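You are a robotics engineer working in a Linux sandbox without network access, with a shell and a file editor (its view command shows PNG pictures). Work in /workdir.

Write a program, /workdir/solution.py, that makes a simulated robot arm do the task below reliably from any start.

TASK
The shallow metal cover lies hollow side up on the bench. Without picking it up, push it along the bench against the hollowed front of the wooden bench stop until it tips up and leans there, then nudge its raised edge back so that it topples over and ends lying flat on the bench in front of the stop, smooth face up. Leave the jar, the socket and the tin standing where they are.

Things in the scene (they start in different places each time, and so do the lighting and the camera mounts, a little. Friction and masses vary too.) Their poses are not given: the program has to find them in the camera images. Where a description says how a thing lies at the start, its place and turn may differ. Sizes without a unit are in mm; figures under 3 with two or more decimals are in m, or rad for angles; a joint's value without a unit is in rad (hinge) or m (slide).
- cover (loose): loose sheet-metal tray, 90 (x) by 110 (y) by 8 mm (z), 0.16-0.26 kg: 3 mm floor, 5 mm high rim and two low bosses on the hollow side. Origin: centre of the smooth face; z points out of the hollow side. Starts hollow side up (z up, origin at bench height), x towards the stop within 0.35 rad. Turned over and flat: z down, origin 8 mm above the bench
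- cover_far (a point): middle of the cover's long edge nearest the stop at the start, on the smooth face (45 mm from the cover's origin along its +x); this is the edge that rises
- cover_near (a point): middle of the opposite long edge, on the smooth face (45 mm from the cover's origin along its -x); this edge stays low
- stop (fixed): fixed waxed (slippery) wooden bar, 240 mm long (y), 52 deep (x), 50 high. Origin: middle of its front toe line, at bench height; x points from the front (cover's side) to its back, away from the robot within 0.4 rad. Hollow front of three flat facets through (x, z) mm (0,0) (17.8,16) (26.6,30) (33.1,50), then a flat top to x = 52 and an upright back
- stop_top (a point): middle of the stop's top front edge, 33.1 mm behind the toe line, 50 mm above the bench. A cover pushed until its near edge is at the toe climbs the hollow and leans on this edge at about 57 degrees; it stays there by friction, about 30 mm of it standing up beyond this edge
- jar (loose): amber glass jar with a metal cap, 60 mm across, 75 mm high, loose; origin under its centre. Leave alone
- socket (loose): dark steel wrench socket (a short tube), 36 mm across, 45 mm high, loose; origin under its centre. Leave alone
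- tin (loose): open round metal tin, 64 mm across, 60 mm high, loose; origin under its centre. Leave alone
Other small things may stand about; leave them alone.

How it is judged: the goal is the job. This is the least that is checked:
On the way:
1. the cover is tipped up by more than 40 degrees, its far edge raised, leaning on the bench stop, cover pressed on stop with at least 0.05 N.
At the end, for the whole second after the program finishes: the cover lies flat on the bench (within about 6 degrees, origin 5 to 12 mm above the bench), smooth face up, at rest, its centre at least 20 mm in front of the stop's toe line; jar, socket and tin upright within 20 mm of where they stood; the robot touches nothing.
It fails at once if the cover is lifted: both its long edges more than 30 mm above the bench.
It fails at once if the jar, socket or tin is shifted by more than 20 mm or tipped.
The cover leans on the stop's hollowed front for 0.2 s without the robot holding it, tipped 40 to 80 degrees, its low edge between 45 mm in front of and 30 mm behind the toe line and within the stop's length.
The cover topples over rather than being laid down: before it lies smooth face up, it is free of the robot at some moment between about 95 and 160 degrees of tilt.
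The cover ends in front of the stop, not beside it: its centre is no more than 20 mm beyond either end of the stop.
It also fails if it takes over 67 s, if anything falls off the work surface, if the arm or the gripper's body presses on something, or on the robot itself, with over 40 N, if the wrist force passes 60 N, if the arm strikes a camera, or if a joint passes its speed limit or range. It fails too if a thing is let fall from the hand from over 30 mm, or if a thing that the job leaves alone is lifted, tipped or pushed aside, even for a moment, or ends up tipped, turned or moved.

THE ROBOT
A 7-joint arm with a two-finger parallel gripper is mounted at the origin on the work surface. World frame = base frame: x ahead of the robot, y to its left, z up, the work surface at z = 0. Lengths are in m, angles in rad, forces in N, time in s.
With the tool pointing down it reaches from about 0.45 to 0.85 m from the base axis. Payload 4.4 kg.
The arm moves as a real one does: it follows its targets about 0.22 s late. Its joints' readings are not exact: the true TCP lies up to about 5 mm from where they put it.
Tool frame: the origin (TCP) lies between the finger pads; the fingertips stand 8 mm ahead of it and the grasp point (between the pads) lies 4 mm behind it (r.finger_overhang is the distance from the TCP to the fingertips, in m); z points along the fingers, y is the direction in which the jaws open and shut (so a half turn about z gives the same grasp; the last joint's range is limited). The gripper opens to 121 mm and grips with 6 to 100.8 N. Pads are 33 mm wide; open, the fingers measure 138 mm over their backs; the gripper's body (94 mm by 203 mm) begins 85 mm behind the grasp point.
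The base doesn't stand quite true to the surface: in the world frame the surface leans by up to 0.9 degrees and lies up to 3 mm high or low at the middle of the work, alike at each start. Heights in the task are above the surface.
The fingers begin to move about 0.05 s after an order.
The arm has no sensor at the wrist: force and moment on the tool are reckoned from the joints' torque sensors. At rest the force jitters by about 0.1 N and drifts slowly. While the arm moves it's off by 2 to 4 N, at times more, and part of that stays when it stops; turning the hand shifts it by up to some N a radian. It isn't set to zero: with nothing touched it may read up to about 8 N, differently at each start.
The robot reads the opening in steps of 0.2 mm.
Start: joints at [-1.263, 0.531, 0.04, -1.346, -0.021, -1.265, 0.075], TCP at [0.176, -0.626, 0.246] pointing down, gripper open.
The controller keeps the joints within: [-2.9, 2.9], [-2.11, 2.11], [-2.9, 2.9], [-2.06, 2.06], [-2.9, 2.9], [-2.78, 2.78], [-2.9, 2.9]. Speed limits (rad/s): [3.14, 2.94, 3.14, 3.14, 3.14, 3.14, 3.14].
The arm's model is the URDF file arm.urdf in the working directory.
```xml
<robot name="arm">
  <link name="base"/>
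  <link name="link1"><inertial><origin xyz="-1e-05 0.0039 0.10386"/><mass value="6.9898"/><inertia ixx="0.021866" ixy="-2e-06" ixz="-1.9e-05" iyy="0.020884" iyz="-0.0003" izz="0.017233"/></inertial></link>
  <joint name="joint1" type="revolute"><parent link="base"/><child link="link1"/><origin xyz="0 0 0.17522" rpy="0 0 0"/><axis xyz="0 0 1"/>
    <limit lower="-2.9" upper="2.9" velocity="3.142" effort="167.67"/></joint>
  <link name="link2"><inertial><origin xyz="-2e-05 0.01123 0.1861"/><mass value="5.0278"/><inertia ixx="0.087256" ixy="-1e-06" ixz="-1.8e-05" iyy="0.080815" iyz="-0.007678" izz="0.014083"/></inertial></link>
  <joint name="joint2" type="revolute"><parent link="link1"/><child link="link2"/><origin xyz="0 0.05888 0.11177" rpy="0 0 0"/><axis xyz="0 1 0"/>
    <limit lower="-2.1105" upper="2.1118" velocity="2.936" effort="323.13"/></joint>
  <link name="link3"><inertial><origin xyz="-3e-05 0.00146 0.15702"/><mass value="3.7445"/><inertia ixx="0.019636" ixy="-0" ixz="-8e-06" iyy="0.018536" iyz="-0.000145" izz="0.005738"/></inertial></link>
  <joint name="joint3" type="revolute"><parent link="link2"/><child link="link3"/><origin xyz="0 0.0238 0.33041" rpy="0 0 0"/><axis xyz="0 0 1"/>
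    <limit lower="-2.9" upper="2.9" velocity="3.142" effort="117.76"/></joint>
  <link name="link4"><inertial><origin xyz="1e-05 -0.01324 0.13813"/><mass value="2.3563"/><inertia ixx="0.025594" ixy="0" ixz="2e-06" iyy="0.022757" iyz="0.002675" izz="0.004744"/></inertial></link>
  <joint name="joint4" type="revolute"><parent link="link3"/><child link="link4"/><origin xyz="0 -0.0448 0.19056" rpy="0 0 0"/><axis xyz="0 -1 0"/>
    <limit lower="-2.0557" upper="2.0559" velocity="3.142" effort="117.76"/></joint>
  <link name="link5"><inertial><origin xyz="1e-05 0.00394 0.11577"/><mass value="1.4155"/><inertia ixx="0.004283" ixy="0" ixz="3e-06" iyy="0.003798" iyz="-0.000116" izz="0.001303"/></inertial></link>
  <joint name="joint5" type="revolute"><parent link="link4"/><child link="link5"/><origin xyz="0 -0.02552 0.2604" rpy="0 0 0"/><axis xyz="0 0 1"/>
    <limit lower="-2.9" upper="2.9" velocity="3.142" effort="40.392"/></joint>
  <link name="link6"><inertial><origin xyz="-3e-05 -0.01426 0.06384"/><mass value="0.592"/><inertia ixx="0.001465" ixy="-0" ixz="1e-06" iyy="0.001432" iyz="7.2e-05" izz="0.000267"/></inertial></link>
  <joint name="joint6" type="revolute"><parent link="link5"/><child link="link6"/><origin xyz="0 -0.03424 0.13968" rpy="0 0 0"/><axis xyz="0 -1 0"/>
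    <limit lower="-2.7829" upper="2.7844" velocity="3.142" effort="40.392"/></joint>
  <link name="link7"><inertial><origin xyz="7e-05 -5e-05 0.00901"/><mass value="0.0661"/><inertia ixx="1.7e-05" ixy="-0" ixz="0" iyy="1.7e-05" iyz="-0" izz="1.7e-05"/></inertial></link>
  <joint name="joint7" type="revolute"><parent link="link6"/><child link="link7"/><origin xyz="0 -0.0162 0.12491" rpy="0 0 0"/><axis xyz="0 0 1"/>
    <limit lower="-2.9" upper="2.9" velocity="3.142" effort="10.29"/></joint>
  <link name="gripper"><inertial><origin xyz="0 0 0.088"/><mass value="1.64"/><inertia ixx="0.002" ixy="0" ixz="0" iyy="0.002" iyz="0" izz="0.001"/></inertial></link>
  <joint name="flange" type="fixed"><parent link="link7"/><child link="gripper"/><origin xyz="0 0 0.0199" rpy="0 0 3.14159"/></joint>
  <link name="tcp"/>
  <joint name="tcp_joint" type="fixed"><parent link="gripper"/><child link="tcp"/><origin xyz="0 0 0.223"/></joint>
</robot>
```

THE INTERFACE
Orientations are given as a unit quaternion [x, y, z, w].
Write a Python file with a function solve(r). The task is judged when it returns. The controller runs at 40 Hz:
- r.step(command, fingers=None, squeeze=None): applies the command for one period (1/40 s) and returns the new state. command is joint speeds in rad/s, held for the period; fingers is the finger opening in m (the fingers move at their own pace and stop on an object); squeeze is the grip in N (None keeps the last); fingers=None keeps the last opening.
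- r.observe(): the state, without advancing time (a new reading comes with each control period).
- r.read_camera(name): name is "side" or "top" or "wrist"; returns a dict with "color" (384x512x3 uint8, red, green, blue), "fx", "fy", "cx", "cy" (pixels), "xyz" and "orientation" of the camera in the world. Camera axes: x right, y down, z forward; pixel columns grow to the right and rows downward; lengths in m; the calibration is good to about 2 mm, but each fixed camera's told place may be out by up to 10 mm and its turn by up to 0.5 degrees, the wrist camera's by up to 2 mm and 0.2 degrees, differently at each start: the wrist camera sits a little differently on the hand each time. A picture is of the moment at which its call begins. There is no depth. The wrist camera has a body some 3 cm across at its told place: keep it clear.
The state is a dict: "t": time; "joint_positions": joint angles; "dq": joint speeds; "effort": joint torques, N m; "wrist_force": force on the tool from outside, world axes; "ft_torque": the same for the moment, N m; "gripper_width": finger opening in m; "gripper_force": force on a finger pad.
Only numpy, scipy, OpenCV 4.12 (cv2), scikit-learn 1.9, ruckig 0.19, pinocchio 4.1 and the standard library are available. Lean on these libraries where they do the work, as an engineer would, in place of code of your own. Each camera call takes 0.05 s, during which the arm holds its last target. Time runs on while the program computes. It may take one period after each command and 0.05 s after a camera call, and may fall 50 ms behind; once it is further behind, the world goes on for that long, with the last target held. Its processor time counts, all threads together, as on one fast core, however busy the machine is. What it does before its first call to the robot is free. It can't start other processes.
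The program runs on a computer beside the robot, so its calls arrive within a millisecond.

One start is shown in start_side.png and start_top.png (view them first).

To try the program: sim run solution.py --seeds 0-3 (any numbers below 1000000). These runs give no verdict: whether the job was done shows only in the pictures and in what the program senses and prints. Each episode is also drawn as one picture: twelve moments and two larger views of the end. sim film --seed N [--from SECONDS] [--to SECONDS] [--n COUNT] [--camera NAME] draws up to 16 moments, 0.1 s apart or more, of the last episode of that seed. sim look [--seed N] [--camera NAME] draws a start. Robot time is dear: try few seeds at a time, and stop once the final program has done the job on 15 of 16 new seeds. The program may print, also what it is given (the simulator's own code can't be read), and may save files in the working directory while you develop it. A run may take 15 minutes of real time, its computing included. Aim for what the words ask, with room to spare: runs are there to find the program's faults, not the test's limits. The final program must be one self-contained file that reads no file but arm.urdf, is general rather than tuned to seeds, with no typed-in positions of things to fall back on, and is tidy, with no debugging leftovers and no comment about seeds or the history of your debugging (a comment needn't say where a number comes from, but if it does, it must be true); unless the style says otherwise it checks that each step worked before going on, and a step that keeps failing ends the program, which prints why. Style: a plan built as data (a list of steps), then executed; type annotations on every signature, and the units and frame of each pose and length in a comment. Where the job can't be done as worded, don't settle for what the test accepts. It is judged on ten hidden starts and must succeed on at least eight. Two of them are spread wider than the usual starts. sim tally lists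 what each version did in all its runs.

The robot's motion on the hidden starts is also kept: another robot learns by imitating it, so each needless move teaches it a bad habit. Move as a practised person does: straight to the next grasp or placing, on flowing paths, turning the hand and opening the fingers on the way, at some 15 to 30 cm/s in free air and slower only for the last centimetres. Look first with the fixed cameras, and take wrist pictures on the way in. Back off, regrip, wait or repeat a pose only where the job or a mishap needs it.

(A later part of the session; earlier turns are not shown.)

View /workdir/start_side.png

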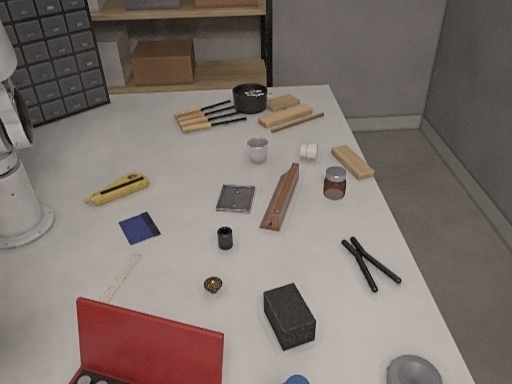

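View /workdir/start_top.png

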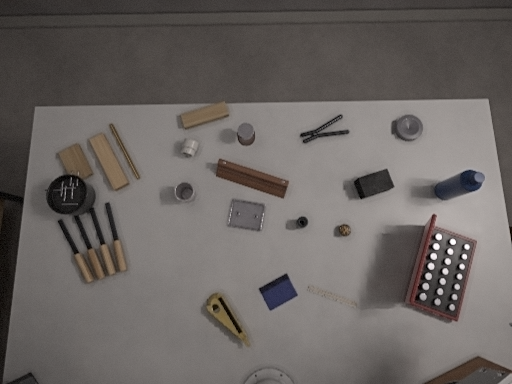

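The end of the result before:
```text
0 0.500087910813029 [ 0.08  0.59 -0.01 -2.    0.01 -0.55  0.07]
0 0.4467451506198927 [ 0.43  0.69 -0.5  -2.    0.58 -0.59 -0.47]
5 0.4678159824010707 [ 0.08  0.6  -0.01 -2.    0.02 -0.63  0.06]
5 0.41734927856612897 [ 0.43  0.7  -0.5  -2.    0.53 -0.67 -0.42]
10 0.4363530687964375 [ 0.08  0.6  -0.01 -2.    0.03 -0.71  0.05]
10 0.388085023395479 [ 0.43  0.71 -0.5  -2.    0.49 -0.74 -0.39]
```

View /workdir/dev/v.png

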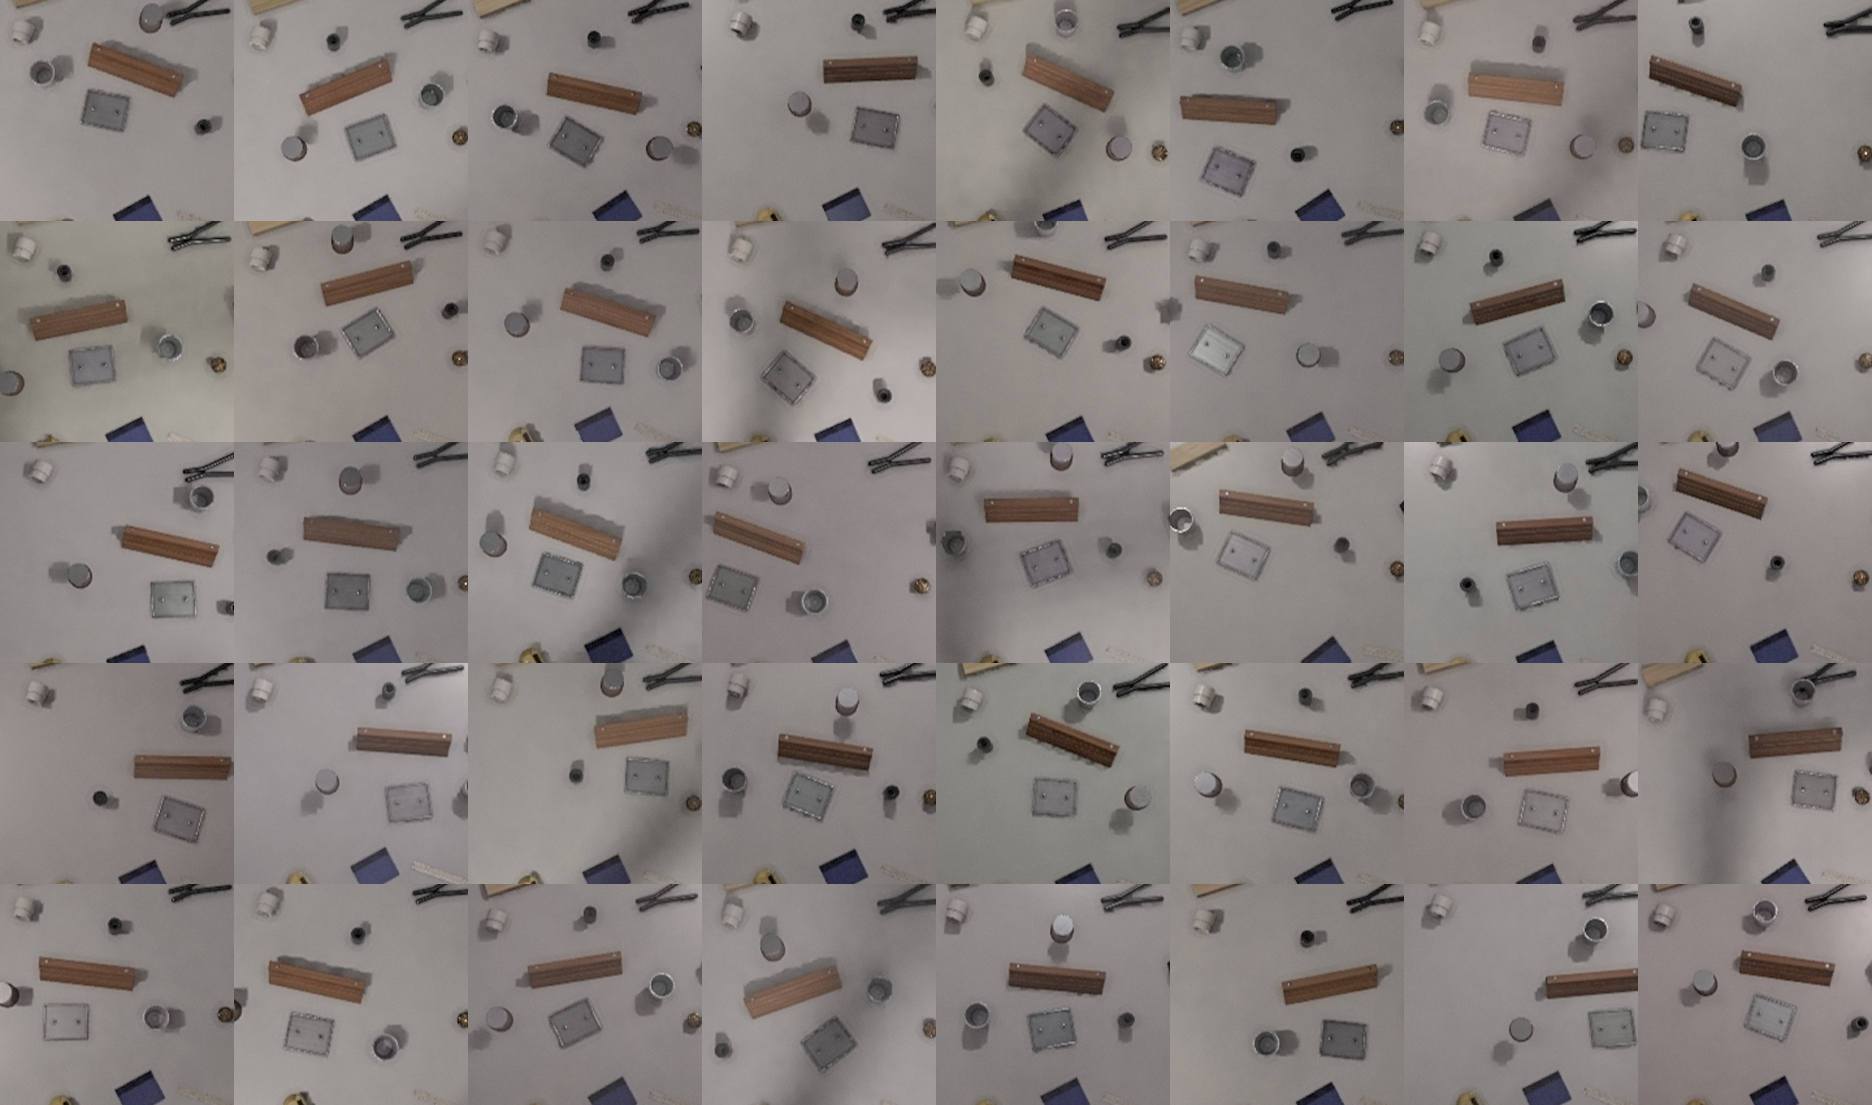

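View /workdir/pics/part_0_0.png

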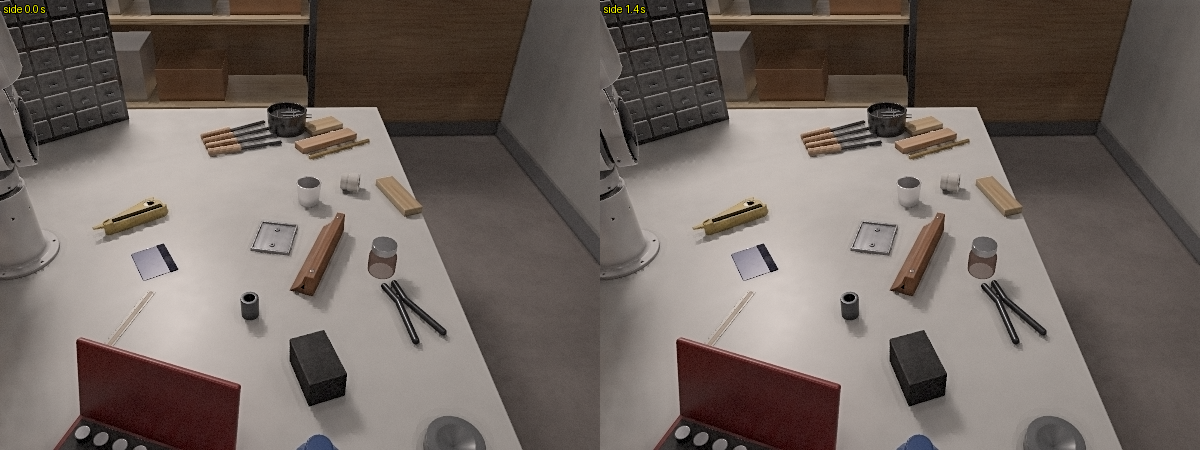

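```bash
cd /workdir; cat > dev/coarse.py <<'E'
import numpy as np, cv2
from scipy.spatial.transform import Rotation
class View:
    def __init__(s,c):
        s.rgb=c["color"].astype(np.float32); s.R=Rotation.from_quat(c["orientation"]).as_matrix(); s.p=np.array(c["xyz"])
        s.K=np.array([[c["fx"],0,c["cx"]],[0,c["fy"],c["cy"]],[0,0,1]])
        white=np.median(s.rgb[96:256:4,128:384:4].reshape(-1,3),axis=0)
        s.bal=s.rgb/white
        s.grey=s.bal.mean(2)
    def project(s,P):
        h=(P-s.p)@(s.K@s.R.T).T; return h[...,:2]/h[...,2:]
    def plan(s,img,c,yaw,half,res):
        ex=np.array([np.cos(yaw),np.sin(yaw),0]); ey=np.array([-ex[1],ex[0],0])
        n=np.round(np.array(half)/res).astype(int)
        o=np.array(c)-res*(n[0]*ex+n[1]*ey)
        H=s.K@s.R.T@np.c_[res*ex,res*ey,o-s.p]
        return cv2.warpPerspective(img,H,tuple(2*n+1),flags=cv2.INTER_LINEAR|cv2.WARP_INVERSE_MAP,borderMode=cv2.BORDER_REPLICATE),lambda u,v:o+res*(u*ex+v*ey)
def box(a,w,h): return cv2.blur(a,(int(w)|1,int(h)|1))
def find_stop(v):
    r,g,b=np.moveaxis(v.bal+.02,2,0)
    rg=np.log(r/g); gb=np.log(g/b)
    wood=(np.clip((rg-.1)/.12,0,1)*np.clip((2.6*gb+.1-rg)/.2,0,1)).astype(np.float32)
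    best=(-9,)
    for yaw in np.arange(-.8,.81,.04):
        a,at=v.plan(wood,(.65,0,.025),yaw,(.36,.45),.004)
        i=box(a,13,61); o=box(a,23,71)
        sc=i-(o*23*71-i*13*61)/(23*71-13*61)
        _,m,_,l=cv2.minMaxLoc(sc)
        if m>best[0]: best=(m,at(*l),yaw)
    m,c,yaw=best
    return m,np.r_[c[:2]-.026*np.array([np.cos(yaw),np.sin(yaw)]),yaw]
def find_cover(v,stop):
    res=.002
    ex=np.array([np.cos(stop[2]),np.sin(stop[2])])
    c=np.r_[stop[:2]-.13*ex,.006]
    lg=np.log(v.grey+.05)
    out=[]
    for yaw in stop[2]+np.arange(-.7,.71,.035):
        a,at=v.plan(lg,c,yaw,(.17,.19),res)
        gx=np.abs(box(cv2.Sobel(a,-1,1,0),1,17)); gy=np.abs(box(cv2.Sobel(a,-1,0,1),13,1))
        gx=box(np.minimum(gx,1.),3,33); gy=box(np.minimum(gy,1.),27,3)
        s=(np.roll(gx,22,1)*np.roll(gx,-22,1)*np.roll(gy,27,0)*np.roll(gy,-27,0)).clip(0)**.25
        s=s[30:-30,30:-30]
        _,m,_,l=cv2.minMaxLoc(s)
        out.append((m,np.r_[at(l[0]+30,l[1]+30)[:2],yaw]))
    return max(out,key=lambda o:o[0])
if __name__=="__main__":
    import pickle,glob,time
    D=pickle.load(open(sorted(glob.glob("dev/data/s*.pkl"))[0],"rb"))["top"]
    ims=[]
    for s in range(40):
        im=cv2.imread(f"dev/look/top_{s}.png"); D["color"]=im[...,::-1]; t=time.process_time(); v=View(D)
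        m,st=find_stop(v); m2,co=find_cover(v,st)
        R=lambda a:np.array([[np.cos(a),np.sin(a)],[-np.sin(a),np.cos(a)]])
        print(s,round(m,2),st.round(3),round(m2,2),co.round(3),((co[:2]-st[:2])@R(st[2]).T).round(3),round(co[2]-st[2],2),round(time.process_time()-t,2))
        big=cv2.resize(im,None,fx=2,fy=2)
        for p,P in ((st,[[0,-.12,0],[0,.12,0],[.052,.12,.05],[.052,-.12,.05]]),(co,[[-.045,-.055,.008],[-.045,.055,.008],[.045,.055,.008],[.045,-.055,.008]])):
            P=np.array(P); P[:,:2]=P[:,:2]@R(p[2])+p[:2]
            cv2.polylines(big,[np.round(v.project(P)*2+.5).astype(np.int32)],True,(0,255,0))
        ims.append(cv2.resize(big[240:580,320:720],None,fx=.6,fy=.6,interpolation=cv2.INTER_AREA))
    cv2.imwrite("dev/v.png",np.vstack([np.hstack(ims[i*8:i*8+8]) for i in range(5)]))
E
python3 dev/coarse.py
```

View /workdir/dev/v.png

```text
0 0.81 [ 0.654 -0.028 -0.4  ] 0.62 [ 0.581  0.039 -0.225] [-0.093  0.033] 0.18 0.11
1 0.83 [0.611 0.007 0.36 ] 0.7 [ 0.51  -0.038  0.325] [-0.11  -0.007] -0.03 0.11
2 0.87 [ 0.593 -0.007 -0.24 ] 0.82 [ 0.501  0.034 -0.555] [-0.099  0.017] -0.31 0.11
3 0.84 [ 0.652 -0.124  0.   ] 0.78 [ 0.531 -0.132 -0.21 ] [-0.121 -0.008] -0.21 0.11
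4 0.84 [ 0.623 -0.013 -0.48 ] 0.69 [ 0.529  0.016 -0.69 ] [-0.097 -0.017] -0.21 0.1
5 0.85 [ 0.556  0.16  -0.08 ] 0.62 [ 0.43   0.158 -0.395] [-0.125 -0.012] -0.31 0.09
6 0.76 [ 0.604  0.028 -0.16 ] 0.47 [ 0.524  0.046 -0.265] [-0.081  0.005] -0.1 0.1
7 0.85 [ 0.632  0.173 -0.36 ] 0.6 [ 0.535  0.236 -0.15 ] [-0.113  0.024] 0.21 0.1
8 0.85 [0.583 0.099 0.16 ] 0.41 [ 0.321 -0.016 -0.225] [-0.278 -0.072] -0.38 0.1
9 0.83 [ 0.671 -0.044  0.24 ] 0.71 [ 0.576 -0.037  0.52 ] [-0.091  0.03 ] 0.28 0.1
10 0.85 [ 0.598 -0.04  -0.36 ] 0.75 [ 0.494 -0.032 -0.08 ] [-0.101 -0.029] 0.28 0.1
11 0.87 [ 0.557  0.008 -0.48 ] 0.56 [ 0.469  0.092 -0.725] [-0.117  0.034] -0.24 0.1
12 0.82 [ 0.691  0.003 -0.32 ] 0.53 [ 0.578  0.017 -0.6  ] [-0.111 -0.022] -0.28 0.1
13 0.7 [ 0.647  0.132 -0.24 ] 0.53 [ 0.539  0.181 -0.555] [-0.117  0.021] -0.31 0.1
14 0.84 [0.626 0.006 0.24 ] 0.58 [ 0.332 -0.021  0.835] [-0.292  0.043] 0.6 0.1
15 0.51 [ 0.605  0.079 -0.44 ] 0.41 [ 0.494  0.09  -0.545] [-0.106 -0.037] -0.1 0.1
16 0.87 [ 0.562 -0.114 -0.24 ] 0.58 [ 0.458 -0.123  0.005] [-0.099 -0.033] 0.25 0.1
17 0.7 [ 0.597  0.013 -0.16 ] 0.72 [ 0.482  0.02  -0.09 ] [-0.115 -0.011] 0.07 0.1
18 0.85 [ 0.602  0.046 -0.4  ] 0.76 [ 0.525  0.08  -0.295] [-0.084  0.001] 0.11 0.1
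19 0.74 [ 0.596  0.175 -0.4  ] 0.59 [ 0.498  0.232 -0.365] [-0.113  0.015] 0.04 0.1
20 0.83 [ 0.659  0.064 -0.04 ] 0.48 [0.56  0.029 0.345] [-0.097 -0.038] 0.39 0.1
21 0.64 [ 0.667  0.066 -0.16 ] 0.55 [ 0.568  0.117 -0.44 ] [-0.105  0.035] -0.28 0.1
22 0.84 [ 0.602 -0.054  0.04 ] 0.62 [ 0.307 -0.032  0.705] [-0.294  0.034] 0.67 0.1
23 0.82 [ 0.704  0.104 -0.36 ] 0.53 [ 0.619  0.162 -0.57 ] [-0.1    0.024] -0.21 0.1
24 0.83 [ 0.562 -0.157 -0.04 ] 0.65 [ 0.459 -0.142 -0.355] [-0.104  0.01 ] -0.31 0.09
25 0.68 [0.974 0.249 0.04 ] 0.35 [0.932 0.221 0.495] [-0.043 -0.027] 0.46 0.09
26 0.81 [ 0.657 -0.14   0.12 ] 0.55 [ 0.569 -0.147 -0.125] [-0.088  0.004] -0.24 0.1
27 0.86 [ 0.603  0.001 -0.2  ] 0.6 [ 0.523  0.038 -0.445] [-0.086  0.02 ] -0.24 0.1
28 0.84 [ 0.636 -0.029 -0.4  ] 0.45 [ 0.515  0.008 -0.085] [-0.126 -0.013] 0.32 0.1
29 0.86 [ 0.616  0.003 -0.2  ] 0.6 [ 0.489 -0.015 -0.27 ] [-0.121 -0.043] -0.07 0.09
30 0.87 [ 0.579 -0.071  0.04 ] 0.59 [ 0.299 -0.033  0.705] [-0.278  0.049] 0.67 0.09
31 0.81 [ 0.624 -0.097  0.04 ] 0.57 [ 0.53  -0.137 -0.135] [-0.096 -0.037] -0.17 0.09
32 0.88 [ 0.605  0.088 -0.16 ] 0.56 [ 0.519  0.135 -0.055] [-0.093  0.032] 0.11 0.1
33 0.86 [ 0.586  0.102 -0.24 ] 0.54 [ 0.488  0.112 -0.24 ] [-0.098 -0.014] 0.0 0.1
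34 0.63 [0.615 0.027 0.16 ] 0.67 [0.507 0.04  0.44 ] [-0.105  0.03 ] 0.28 0.09
35 0.71 [0.56  0.063 0.32 ] 0.52 [ 0.457 -0.01   0.565] [-0.121 -0.037] 0.25 0.09
36 0.81 [ 0.592  0.003 -0.12 ] 0.62 [0.492 0.014 0.125] [-0.101 -0.001] 0.25 0.09
37 0.89 [ 0.572 -0.106  0.16 ] 0.79 [ 0.461 -0.129 -0.12 ] [-0.113 -0.005] -0.28 0.09
38 0.86 [ 0.574 -0.179  0.08 ] 0.57 [ 0.49  -0.213  0.045] [-0.087 -0.028] -0.03 0.09
39 0.83 [ 0.614 -0.066 -0.2  ] 0.45 [ 0.517 -0.019 -0.34 ] [-0.104  0.027] -0.14 0.09
```

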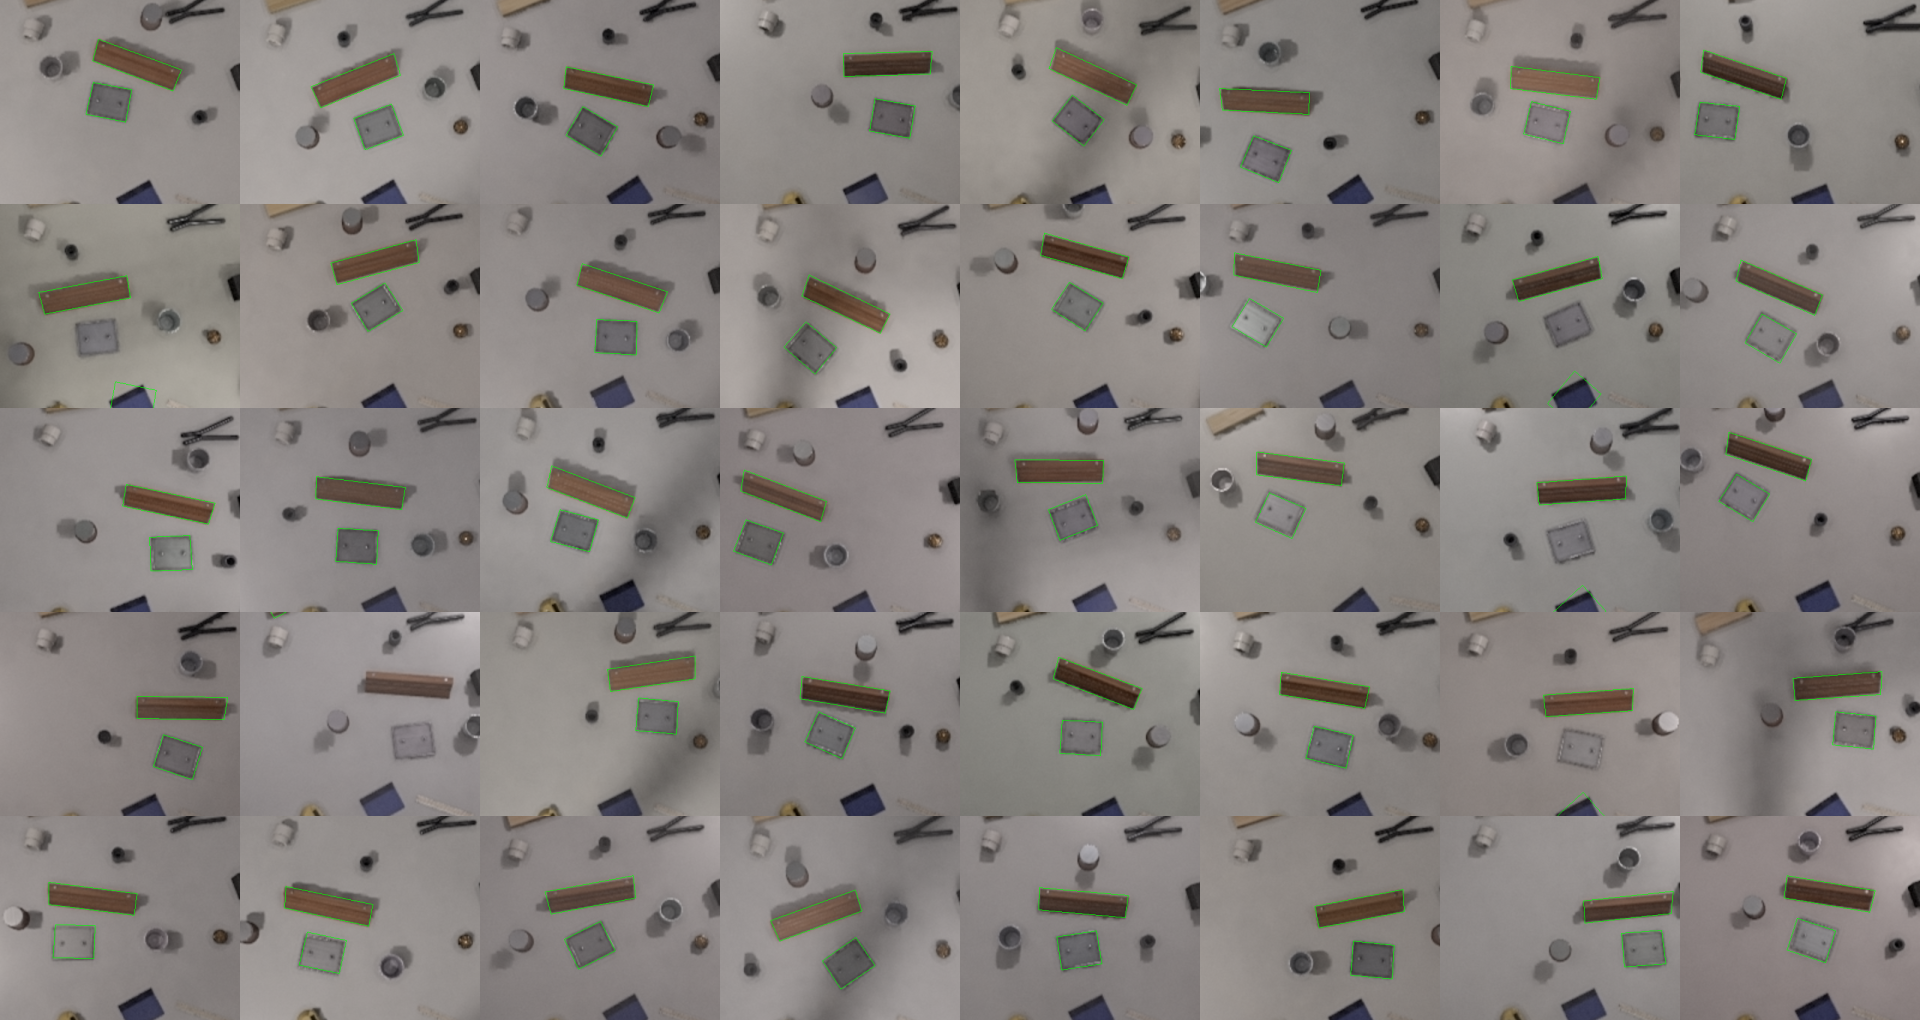

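```bash
cd /workdir; cat > dev/probe.py <<'E'
import sys,pickle,numpy as np,pinocchio as pin
sys.path.insert(0,"dev")
from coarse import *
m=pin.buildModelFromUrdf("arm.urdf"); d=m.createData(); f=m.getFrameId("tcp")
DT=.025
def fk(q):
    pin.framesForwardKinematics(m,d,q); T=d.oMf[f]; return T.translation+.008*T.rotation[:,2],T.rotation.copy()
def rot(yaw,tilt): return Rotation.from_euler("ZYX",[yaw,tilt,np.pi]).as_matrix()
def ik(p,q):
    q=q.copy(); q[2]=p[5]; R=rot(p[3],p[4]); P=p[:3]-.008*R[:,2]; k=[0,1,3,4,5,6]
    for _ in range(4):
        J=pin.computeFrameJacobian(m,d,q,f,pin.LOCAL_WORLD_ALIGNED); pin.framesForwardKinematics(m,d,q); T=d.oMf[f]
        q[k]+=np.linalg.solve(J[:,k],np.r_[P-T.translation,pin.log3(R@T.rotation.T)])
    return q
def solve(r):
    log=[];pics=[]
    def pic(n="wrist"):
        c=r.read_camera(n); c["name"]=n; c["t"]=r.observe()["t"]; pics.append(c); return c
    v=View(pic("top")); pic("side"); _,st=find_stop(v); _,co=find_cover(v,st); print(st,co)
    S={"q":r.observe()["joint_positions"].copy()}
    P,R=fk(S["q"]); e=Rotation.from_matrix(R).as_euler("ZYX"); S["p"]=np.r_[P,e[0],e[1],S["q"][2]]
    def go(p):
        q=ik(p,S["q"]); s=r.step((q-S["q"])/DT,fingers=.05); S["q"]=q; S["p"]=p
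        log.append(np.r_[s["t"],p[:3],fk(s["joint_positions"])[0],s["wrist_force"],s["ft_torque"],q,s["joint_positions"],s["effort"]]); return s
    def mv(p,T,hold=0):
        a=S["p"].copy(); n=int(T/DT)
        for i in range(1,n+1):
            u=i/n; s=go(a+(p-a)*(u*u*(3-2*u)))
        for i in range(int(hold/DT)): s=go(p)
        return s
    ex=lambda a:np.array([np.cos(a),np.sin(a)])
    tilt=.14
    try:
        mv(np.r_[co[:2]-.03*ex(co[2]),.16,co[2],0,-.5],3.2); pic(); mv(S["p"],.1,.5); pic()
        b=np.r_[co[:2]-.085*ex(co[2]),.08,co[2],tilt,-.5]
        mv(b,.8); pic(); b[2]=.018; mv(b,.8,.4); pic()
        F=[]
        for i in range(140):
            b=b.copy(); b[2]-=.01*DT; s=go(b); F.append(s["wrist_force"][2])
            if i>25 and F[-1]-np.median(F[-25:-8])>5: break
        zc=fk(s["joint_positions"])[0][2]; print("touch",b[2],zc)
        b=b.copy(); b[2]=zc+.002; mv(b,.1,.6); pic()
        n=st[:2]; lat=ex(st[2]+np.pi/2); y=(co[:2]-n)@lat
        mv(np.r_[n+y*lat-.10*ex(st[2]),b[2],st[2],tilt,-.5],2.,.4); pic()
        mv(np.r_[n+y*lat-.045*ex(st[2]),b[2],st[2],tilt,-.5],1.5,.4); pic()
        b=S["p"].copy();F=[]
        for i in range(150):
            b=b.copy(); b[:2]+=.012*DT*ex(st[2]); s=go(b); F.append(-s["wrist_force"][:2]@ex(st[2]))
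            if i>25 and F[-1]-np.median(F[15:25])>8: break
        print("end",(b[:2]-n)@ex(st[2]),(fk(s["joint_positions"])[0][:2]-n)@ex(st[2]))
        b[:2]=fk(s["joint_positions"])[0][:2]; mv(b,.1,.4); pic(); pic("side")
        b=b.copy(); b[:2]-=.015*ex(st[2]); mv(b,.8,.3); pic()
        b=b.copy(); b[2]=.11; mv(b,1.,.3); pic(); pic("side"); pic("top")
    finally:
        pickle.dump((np.array(log),pics,st,co),open("dev/data/probe.pkl","wb"))
E
sim run dev/probe.py --seeds 1
cat > dev/plot.py <<'E'
import cv2,numpy as np
def plot(t,series,W=1500,H=230):
    out=[]
    for name,Y in series:
        Y=np.array(Y).reshape(len(t),-1); im=np.full((H,W,3),255,np.uint8); lo,hi=Y.min(),Y.max()+1e-9
        X=lambda a:(a-t[0])/(t[-1]-t[0])*(W-70)+60
        for a in np.arange(np.ceil(t[0]),t[-1]): cv2.line(im,(int(X(a)),0),(int(X(a)),H),(220,)*3); cv2.putText(im,f"{a:.0f}",(int(X(a)),H-3),0,.4,(0,0,0))
        for a in np.linspace(lo,hi,6):
            y=int(H-15-(a-lo)/(hi-lo)*(H-30)); cv2.line(im,(60,y),(W,y),(220,)*3); cv2.putText(im,f"{a:.2f}",(0,y),0,.4,(0,0,0))
        for k in range(Y.shape[1]): cv2.polylines(im,[np.c_[X(t),H-15-(Y[:,k]-lo)/(hi-lo)*(H-30)].astype(np.int32)],False,[(0,0,255),(0,160,0),(255,0,0),(0,0,0),(200,0,200),(0,200,200),(200,200,0)][k],1,cv2.LINE_AA)
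        cv2.putText(im,name,(70,14),0,.5,(0,0,0)); out.append(im)
    return np.vstack(out)
E
cat > dev/k3.py <<'E'
import pickle,cv2,numpy as np
from plot import plot
L,pics,st,co=pickle.load(open("dev/data/probe.pkl","rb"))
ims=[p["color"][...,::-1] for p in pics[2:]]; ims+=[ims[0]*0]*(-len(ims)%4)
cv2.imwrite("dev/v.png",np.vstack([np.hstack(ims[i:i+4]) for i in range(0,len(ims),4)]))
k=(L[:,0]>5.5)&(L[:,0]<L[-1,0]-1.3); L=L[k]
cv2.imwrite("dev/w.png",plot(L[:,0],[("z",L[:,[3,6]]*1e3),("err",(L[:,1:4]-L[:,4:7]).clip(-.005,.005)*1e3),("F",L[:,7:10]-L[0,7:10]),("T",L[:,10:13])]))
E
python3 dev/k3.py
```

View /workdir/dev/v.png

View /workdir/dev/w.png

```text
seed 1: ran (19.57 s, 0.05 s of it while the program computed)
  peaks (forces smoothed over 0.04 s; joint_speed as a share of its limit): {'wrist_N': 19.5, 'joint_speed': 0.29}
  printed:
    [0.60267944 0.02920214 0.36      ] [ 0.49997696 -0.01719584  0.29      ]
    touch -0.0002500000000000156 0.002020322540600963
    end -0.02069999999999921 -0.02529284232906173
seed 1 drawn, picture: /workdir/pics/film_3_1.png
1 run
```

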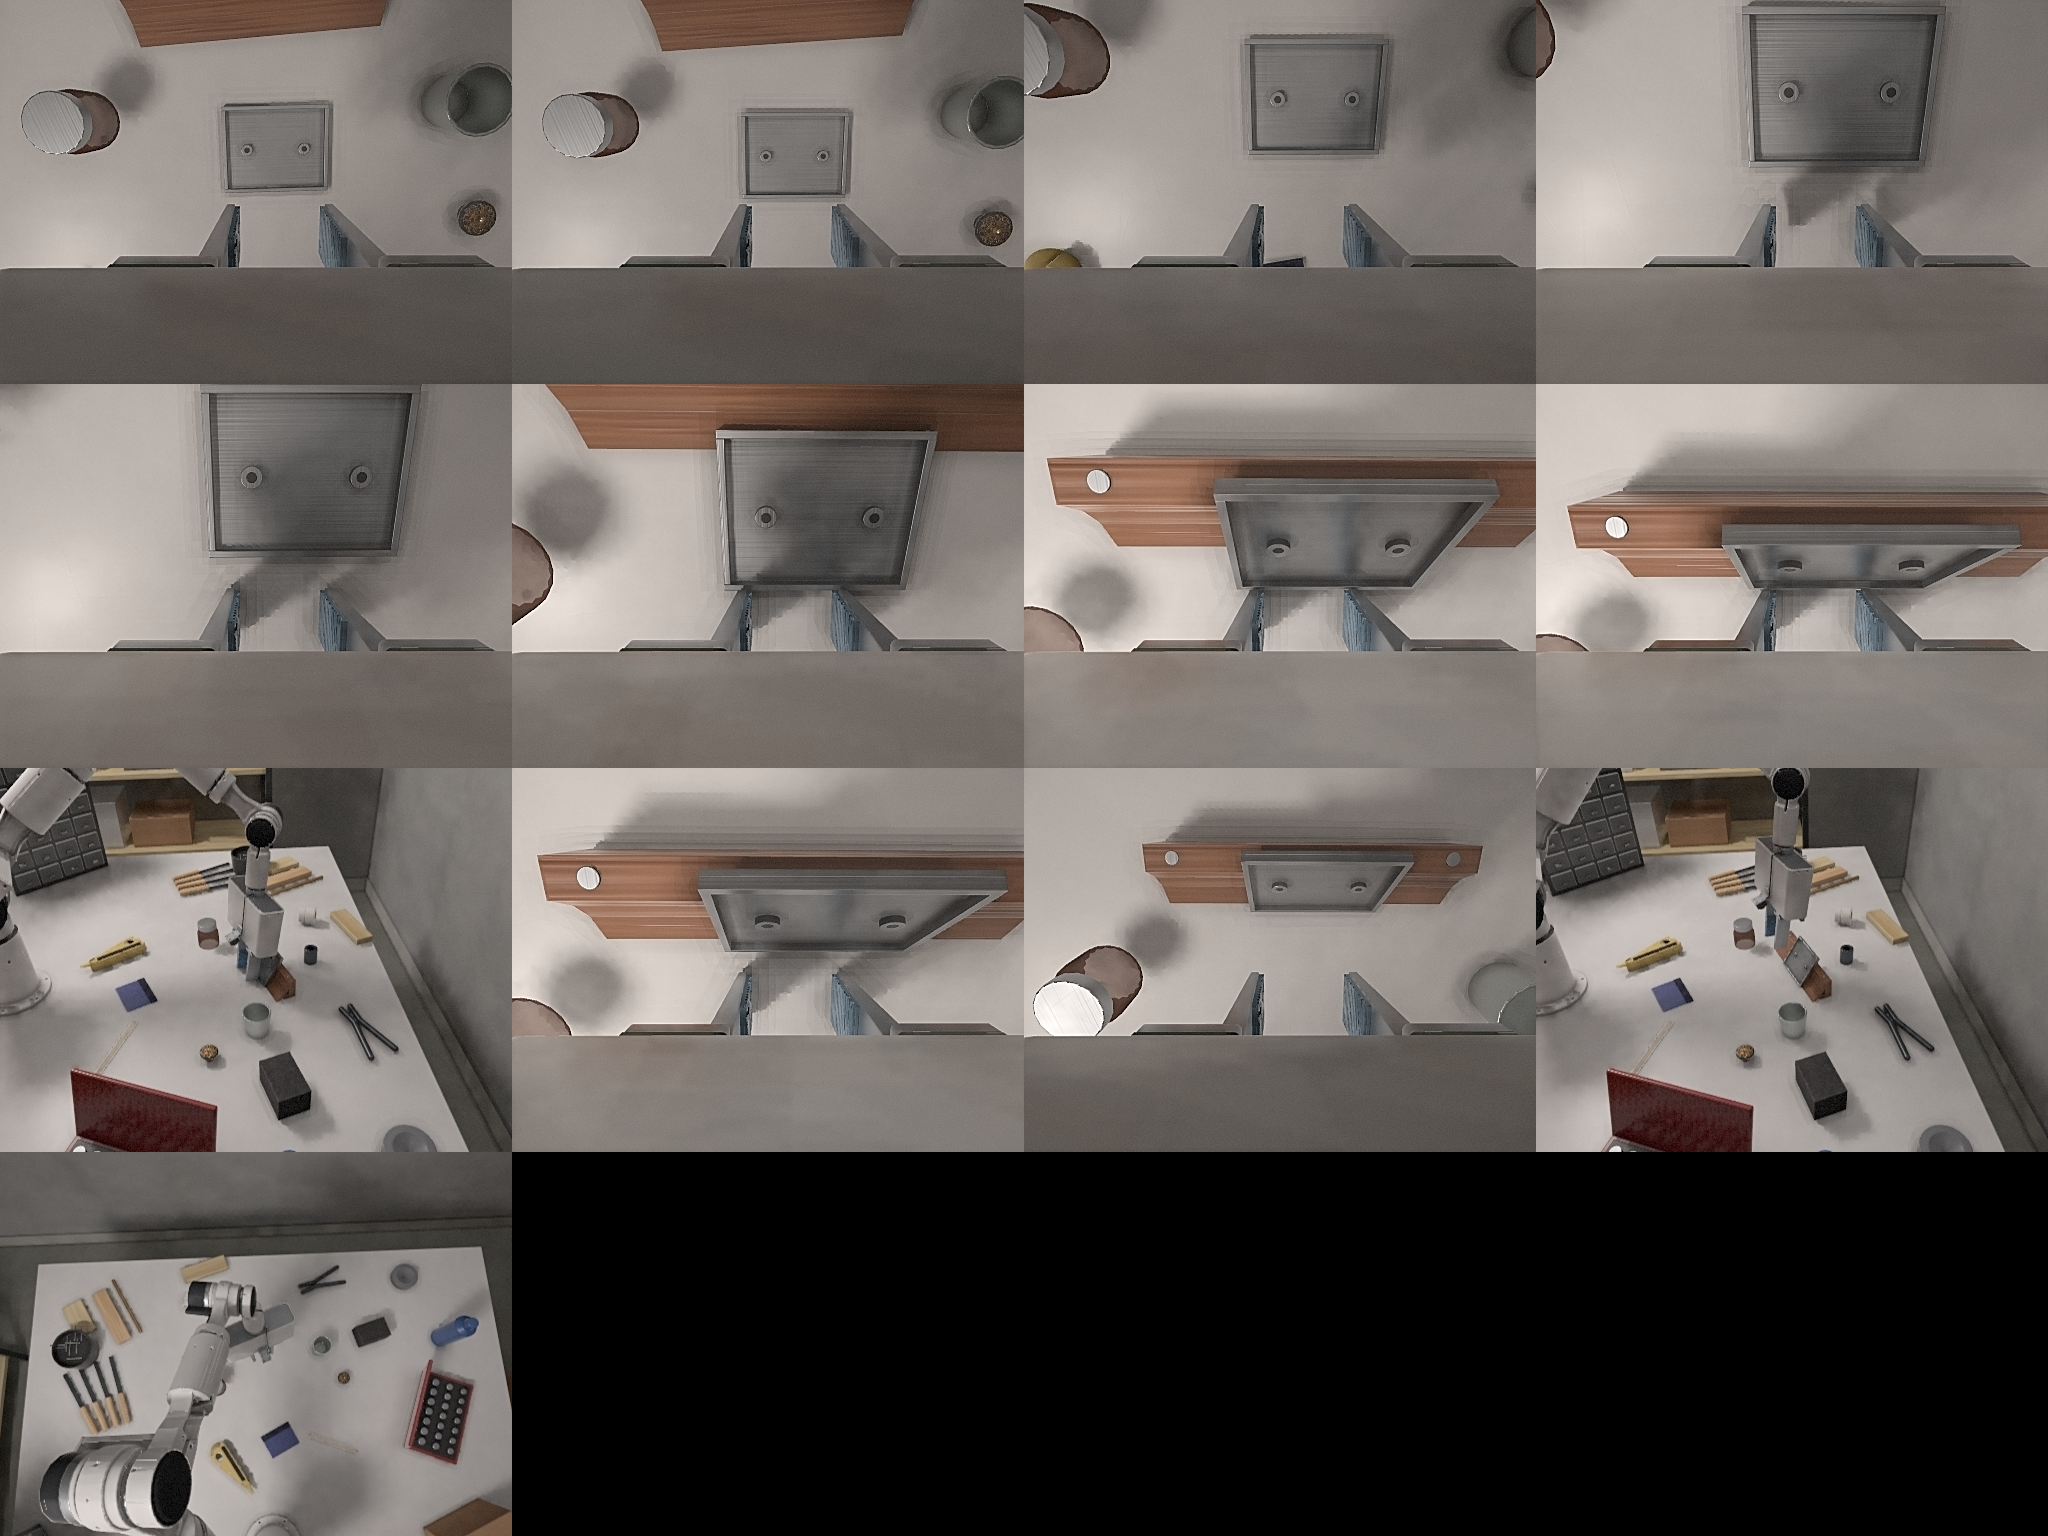

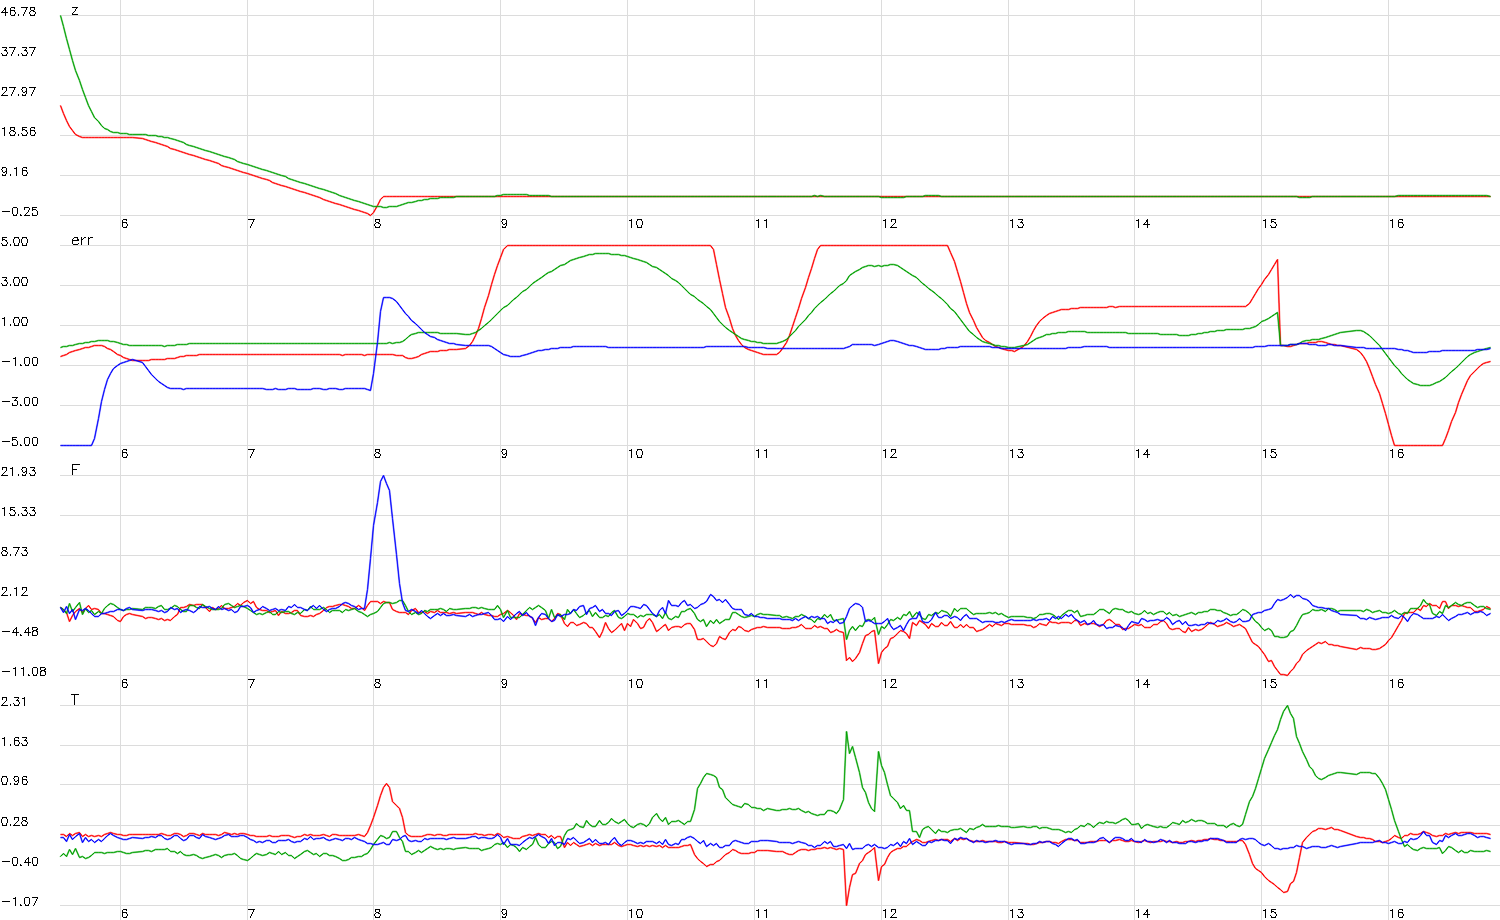

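```bash
cd /workdir; (for s in $(seq 40 159); do p=$(sim look --seed $s --camera top | awk '{print $2}'); mv $p dev/look/top_$s.png; done)
python3 - <<'E'
import re
s=open("dev/probe.py").read()
head=s[:s.index("    try:\n")].replace("fingers=.05","fingers=0.0")
open("dev/probe2.py","w").write(head+'''
    a,at=v.plan(v.grey,(.6,0,0),0,(.25,.3),.002)
    g=cv2.GaussianBlur(a,(0,0),1.5); busy=np.hypot(cv2.Sobel(g,-1,1,0),cv2.Sobel(g,-1,0,1))>.12
    dist=cv2.distanceTransform((~busy).astype(np.uint8),cv2.DIST_L2,5)*.002
    vv,uu=np.nonzero(dist>.055); C=np.array([at(u,w)[:2] for u,w in zip(uu,vv)]); C=C[(C[:,0]>.40)&(C[:,0]<.78)&(abs(C[:,1])<.22)]
    out=[]
    for g in ((.42,-.12),(.42,.14),(.72,.14),(.72,-.12)):
        c=C[np.argmin(np.linalg.norm(C-g,axis=1))]
        b=np.r_[c,.11,0,.14,-.6]; mv(b,1.2 if out else 2.6,.1); b=b.copy(); b[2]=.011; mv(b,.7,.1); F=[]
        for i in range(100):
            b=b.copy(); b[2]-=.01*DT; s=go(b); F.append(s["wrist_force"][2])
            if i>8 and F[-1]-np.median(F[-20:-4])>3.5: break
        out.append(fk(s["joint_positions"])[0]); b=b.copy(); b[2]+=.004; mv(b,.05); b=b.copy(); b[2]=.11; mv(b,.6,.1)
    out=np.array(out); print(out.round(4)); print(np.linalg.lstsq(np.c_[out[:,:2]-[.55,0],np.ones(4)],out[:,2]))
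''')
E
sim run dev/probe2.py --seeds 1-2
cat > dev/k4.py <<'E'
from coarse import *
import pickle,glob
D=pickle.load(open(sorted(glob.glob("dev/data/s*.pkl"))[0],"rb"))["top"]
acc=[];rows=[]
for s in range(160):
    D["color"]=cv2.imread(f"dev/look/top_{s}.png")[...,::-1]; v=View(D); m,st=find_stop(v)
    if st[0]>.85 or m<.4: print("miss",s,m,st); continue
    a,_=v.plan(v.bal,np.r_[st[:2]+.026*np.array([np.cos(st[2]),np.sin(st[2])]),.025],st[2],(.25,.3),.001)
    c=np.median(a[220:380,235:265].reshape(-1,3),axis=0); rows.append([np.log(c[0]/c[1]),np.log(c[1]/c[2]),c.mean(),*st])
    a,_=v.plan(v.grey,np.r_[st[:2],.055],st[2],(.25,.3),.001); g=cv2.GaussianBlur(np.log(a+.05),(0,0),2)
    acc.append(np.hypot(cv2.Sobel(g,-1,1,0),cv2.Sobel(g,-1,0,1)))
print(np.percentile(rows,[0,5,50,95,100],axis=0).round(3))
im=cv2.cvtColor((np.max(acc,0)*300).clip(0,255).astype(np.uint8),cv2.COLOR_GRAY2BGR)
for x in (0,52,100,150): cv2.line(im,(250+x,0),(250+x,600),(0,255,0))
cv2.imwrite("dev/v.png",cv2.resize(im,None,fx=1.6,fy=1.6))
E
python3 dev/k4.py
```

View /workdir/dev/v.png

```text
seed 1: ran (18.53 s, 0.06 s of it while the program computed)
  peaks (forces smoothed over 0.04 s; joint_speed as a share of its limit): {'wrist_N': 18.95, 'joint_speed': 0.39}
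  printed:
    [0.60267944 0.02920214 0.36      ] [ 0.49997696 -0.01719584  0.29      ]
    [[ 4.205e-01 -1.202e-01  7.000e-04]
     [ 4.025e-01  1.221e-01  3.600e-03]
     [ 7.203e-01  1.443e-01  3.500e-03]
     [ 7.204e-01 -1.579e-01 -1.000e-04]]
    (array([-0.00106439,  0.01178155,  0.00199104]), array([3.50472395e-09]), np.int32(3), array([2.00026825, 0.31068282, 0.27221513]))
seed 2: ran (18.52 s, 0.15 s of it while the program computed)
  peaks (forces smoothed over 0.04 s; joint_speed as a share of its limit): {'wrist_N': 17.74, 'joint_speed': 0.38}
  printed:
    [ 0.5962469  -0.00325638 -0.32      ] [ 0.50177514  0.04450181 -0.6       ]
    [[ 4.345e-01 -7.010e-02  1.300e-03]
     [ 4.205e-01  1.401e-01  3.800e-03]
     [ 7.263e-01  1.543e-01  3.600e-03]
     [ 7.104e-01 -1.300e-01  3.000e-04]]
    (array([-0.0011261 ,  0.01185457,  0.00197884]), array([3.0115881e-12]), np.int32(3), array([2.00109929, 0.29373127, 0.24804691]))
seed 1 drawn, picture: /workdir/pics/film_5_1.png
seed 2 drawn, picture: /workdir/pics/film_5_2.png
2 run
miss 25 0.6794432401657104 [0.97429535 0.24916766 0.04      ]
miss 71 0.18909695744514465 [ 0.60638473 -0.03158652  0.08      ]
miss 79 0.31858205795288086 [ 0.64079051 -0.03621029 -0.52      ]
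miss 122 0.5961770415306091 [ 1.01713526  0.39993962 -0.08      ]
miss 146 0.6858744621276855 [ 0.99492985 -0.26641959  0.04      ]
[[ 0.175  0.108  0.31   0.503 -0.217 -0.48 ]
 [ 0.201  0.126  0.355  0.545 -0.172 -0.412]
 [ 0.271  0.199  0.51   0.612  0.006 -0.04 ]
 [ 0.363  0.323  0.658  0.683  0.169  0.36 ]
 [ 0.408  0.377  0.739  0.708  0.214  0.4  ]]
```

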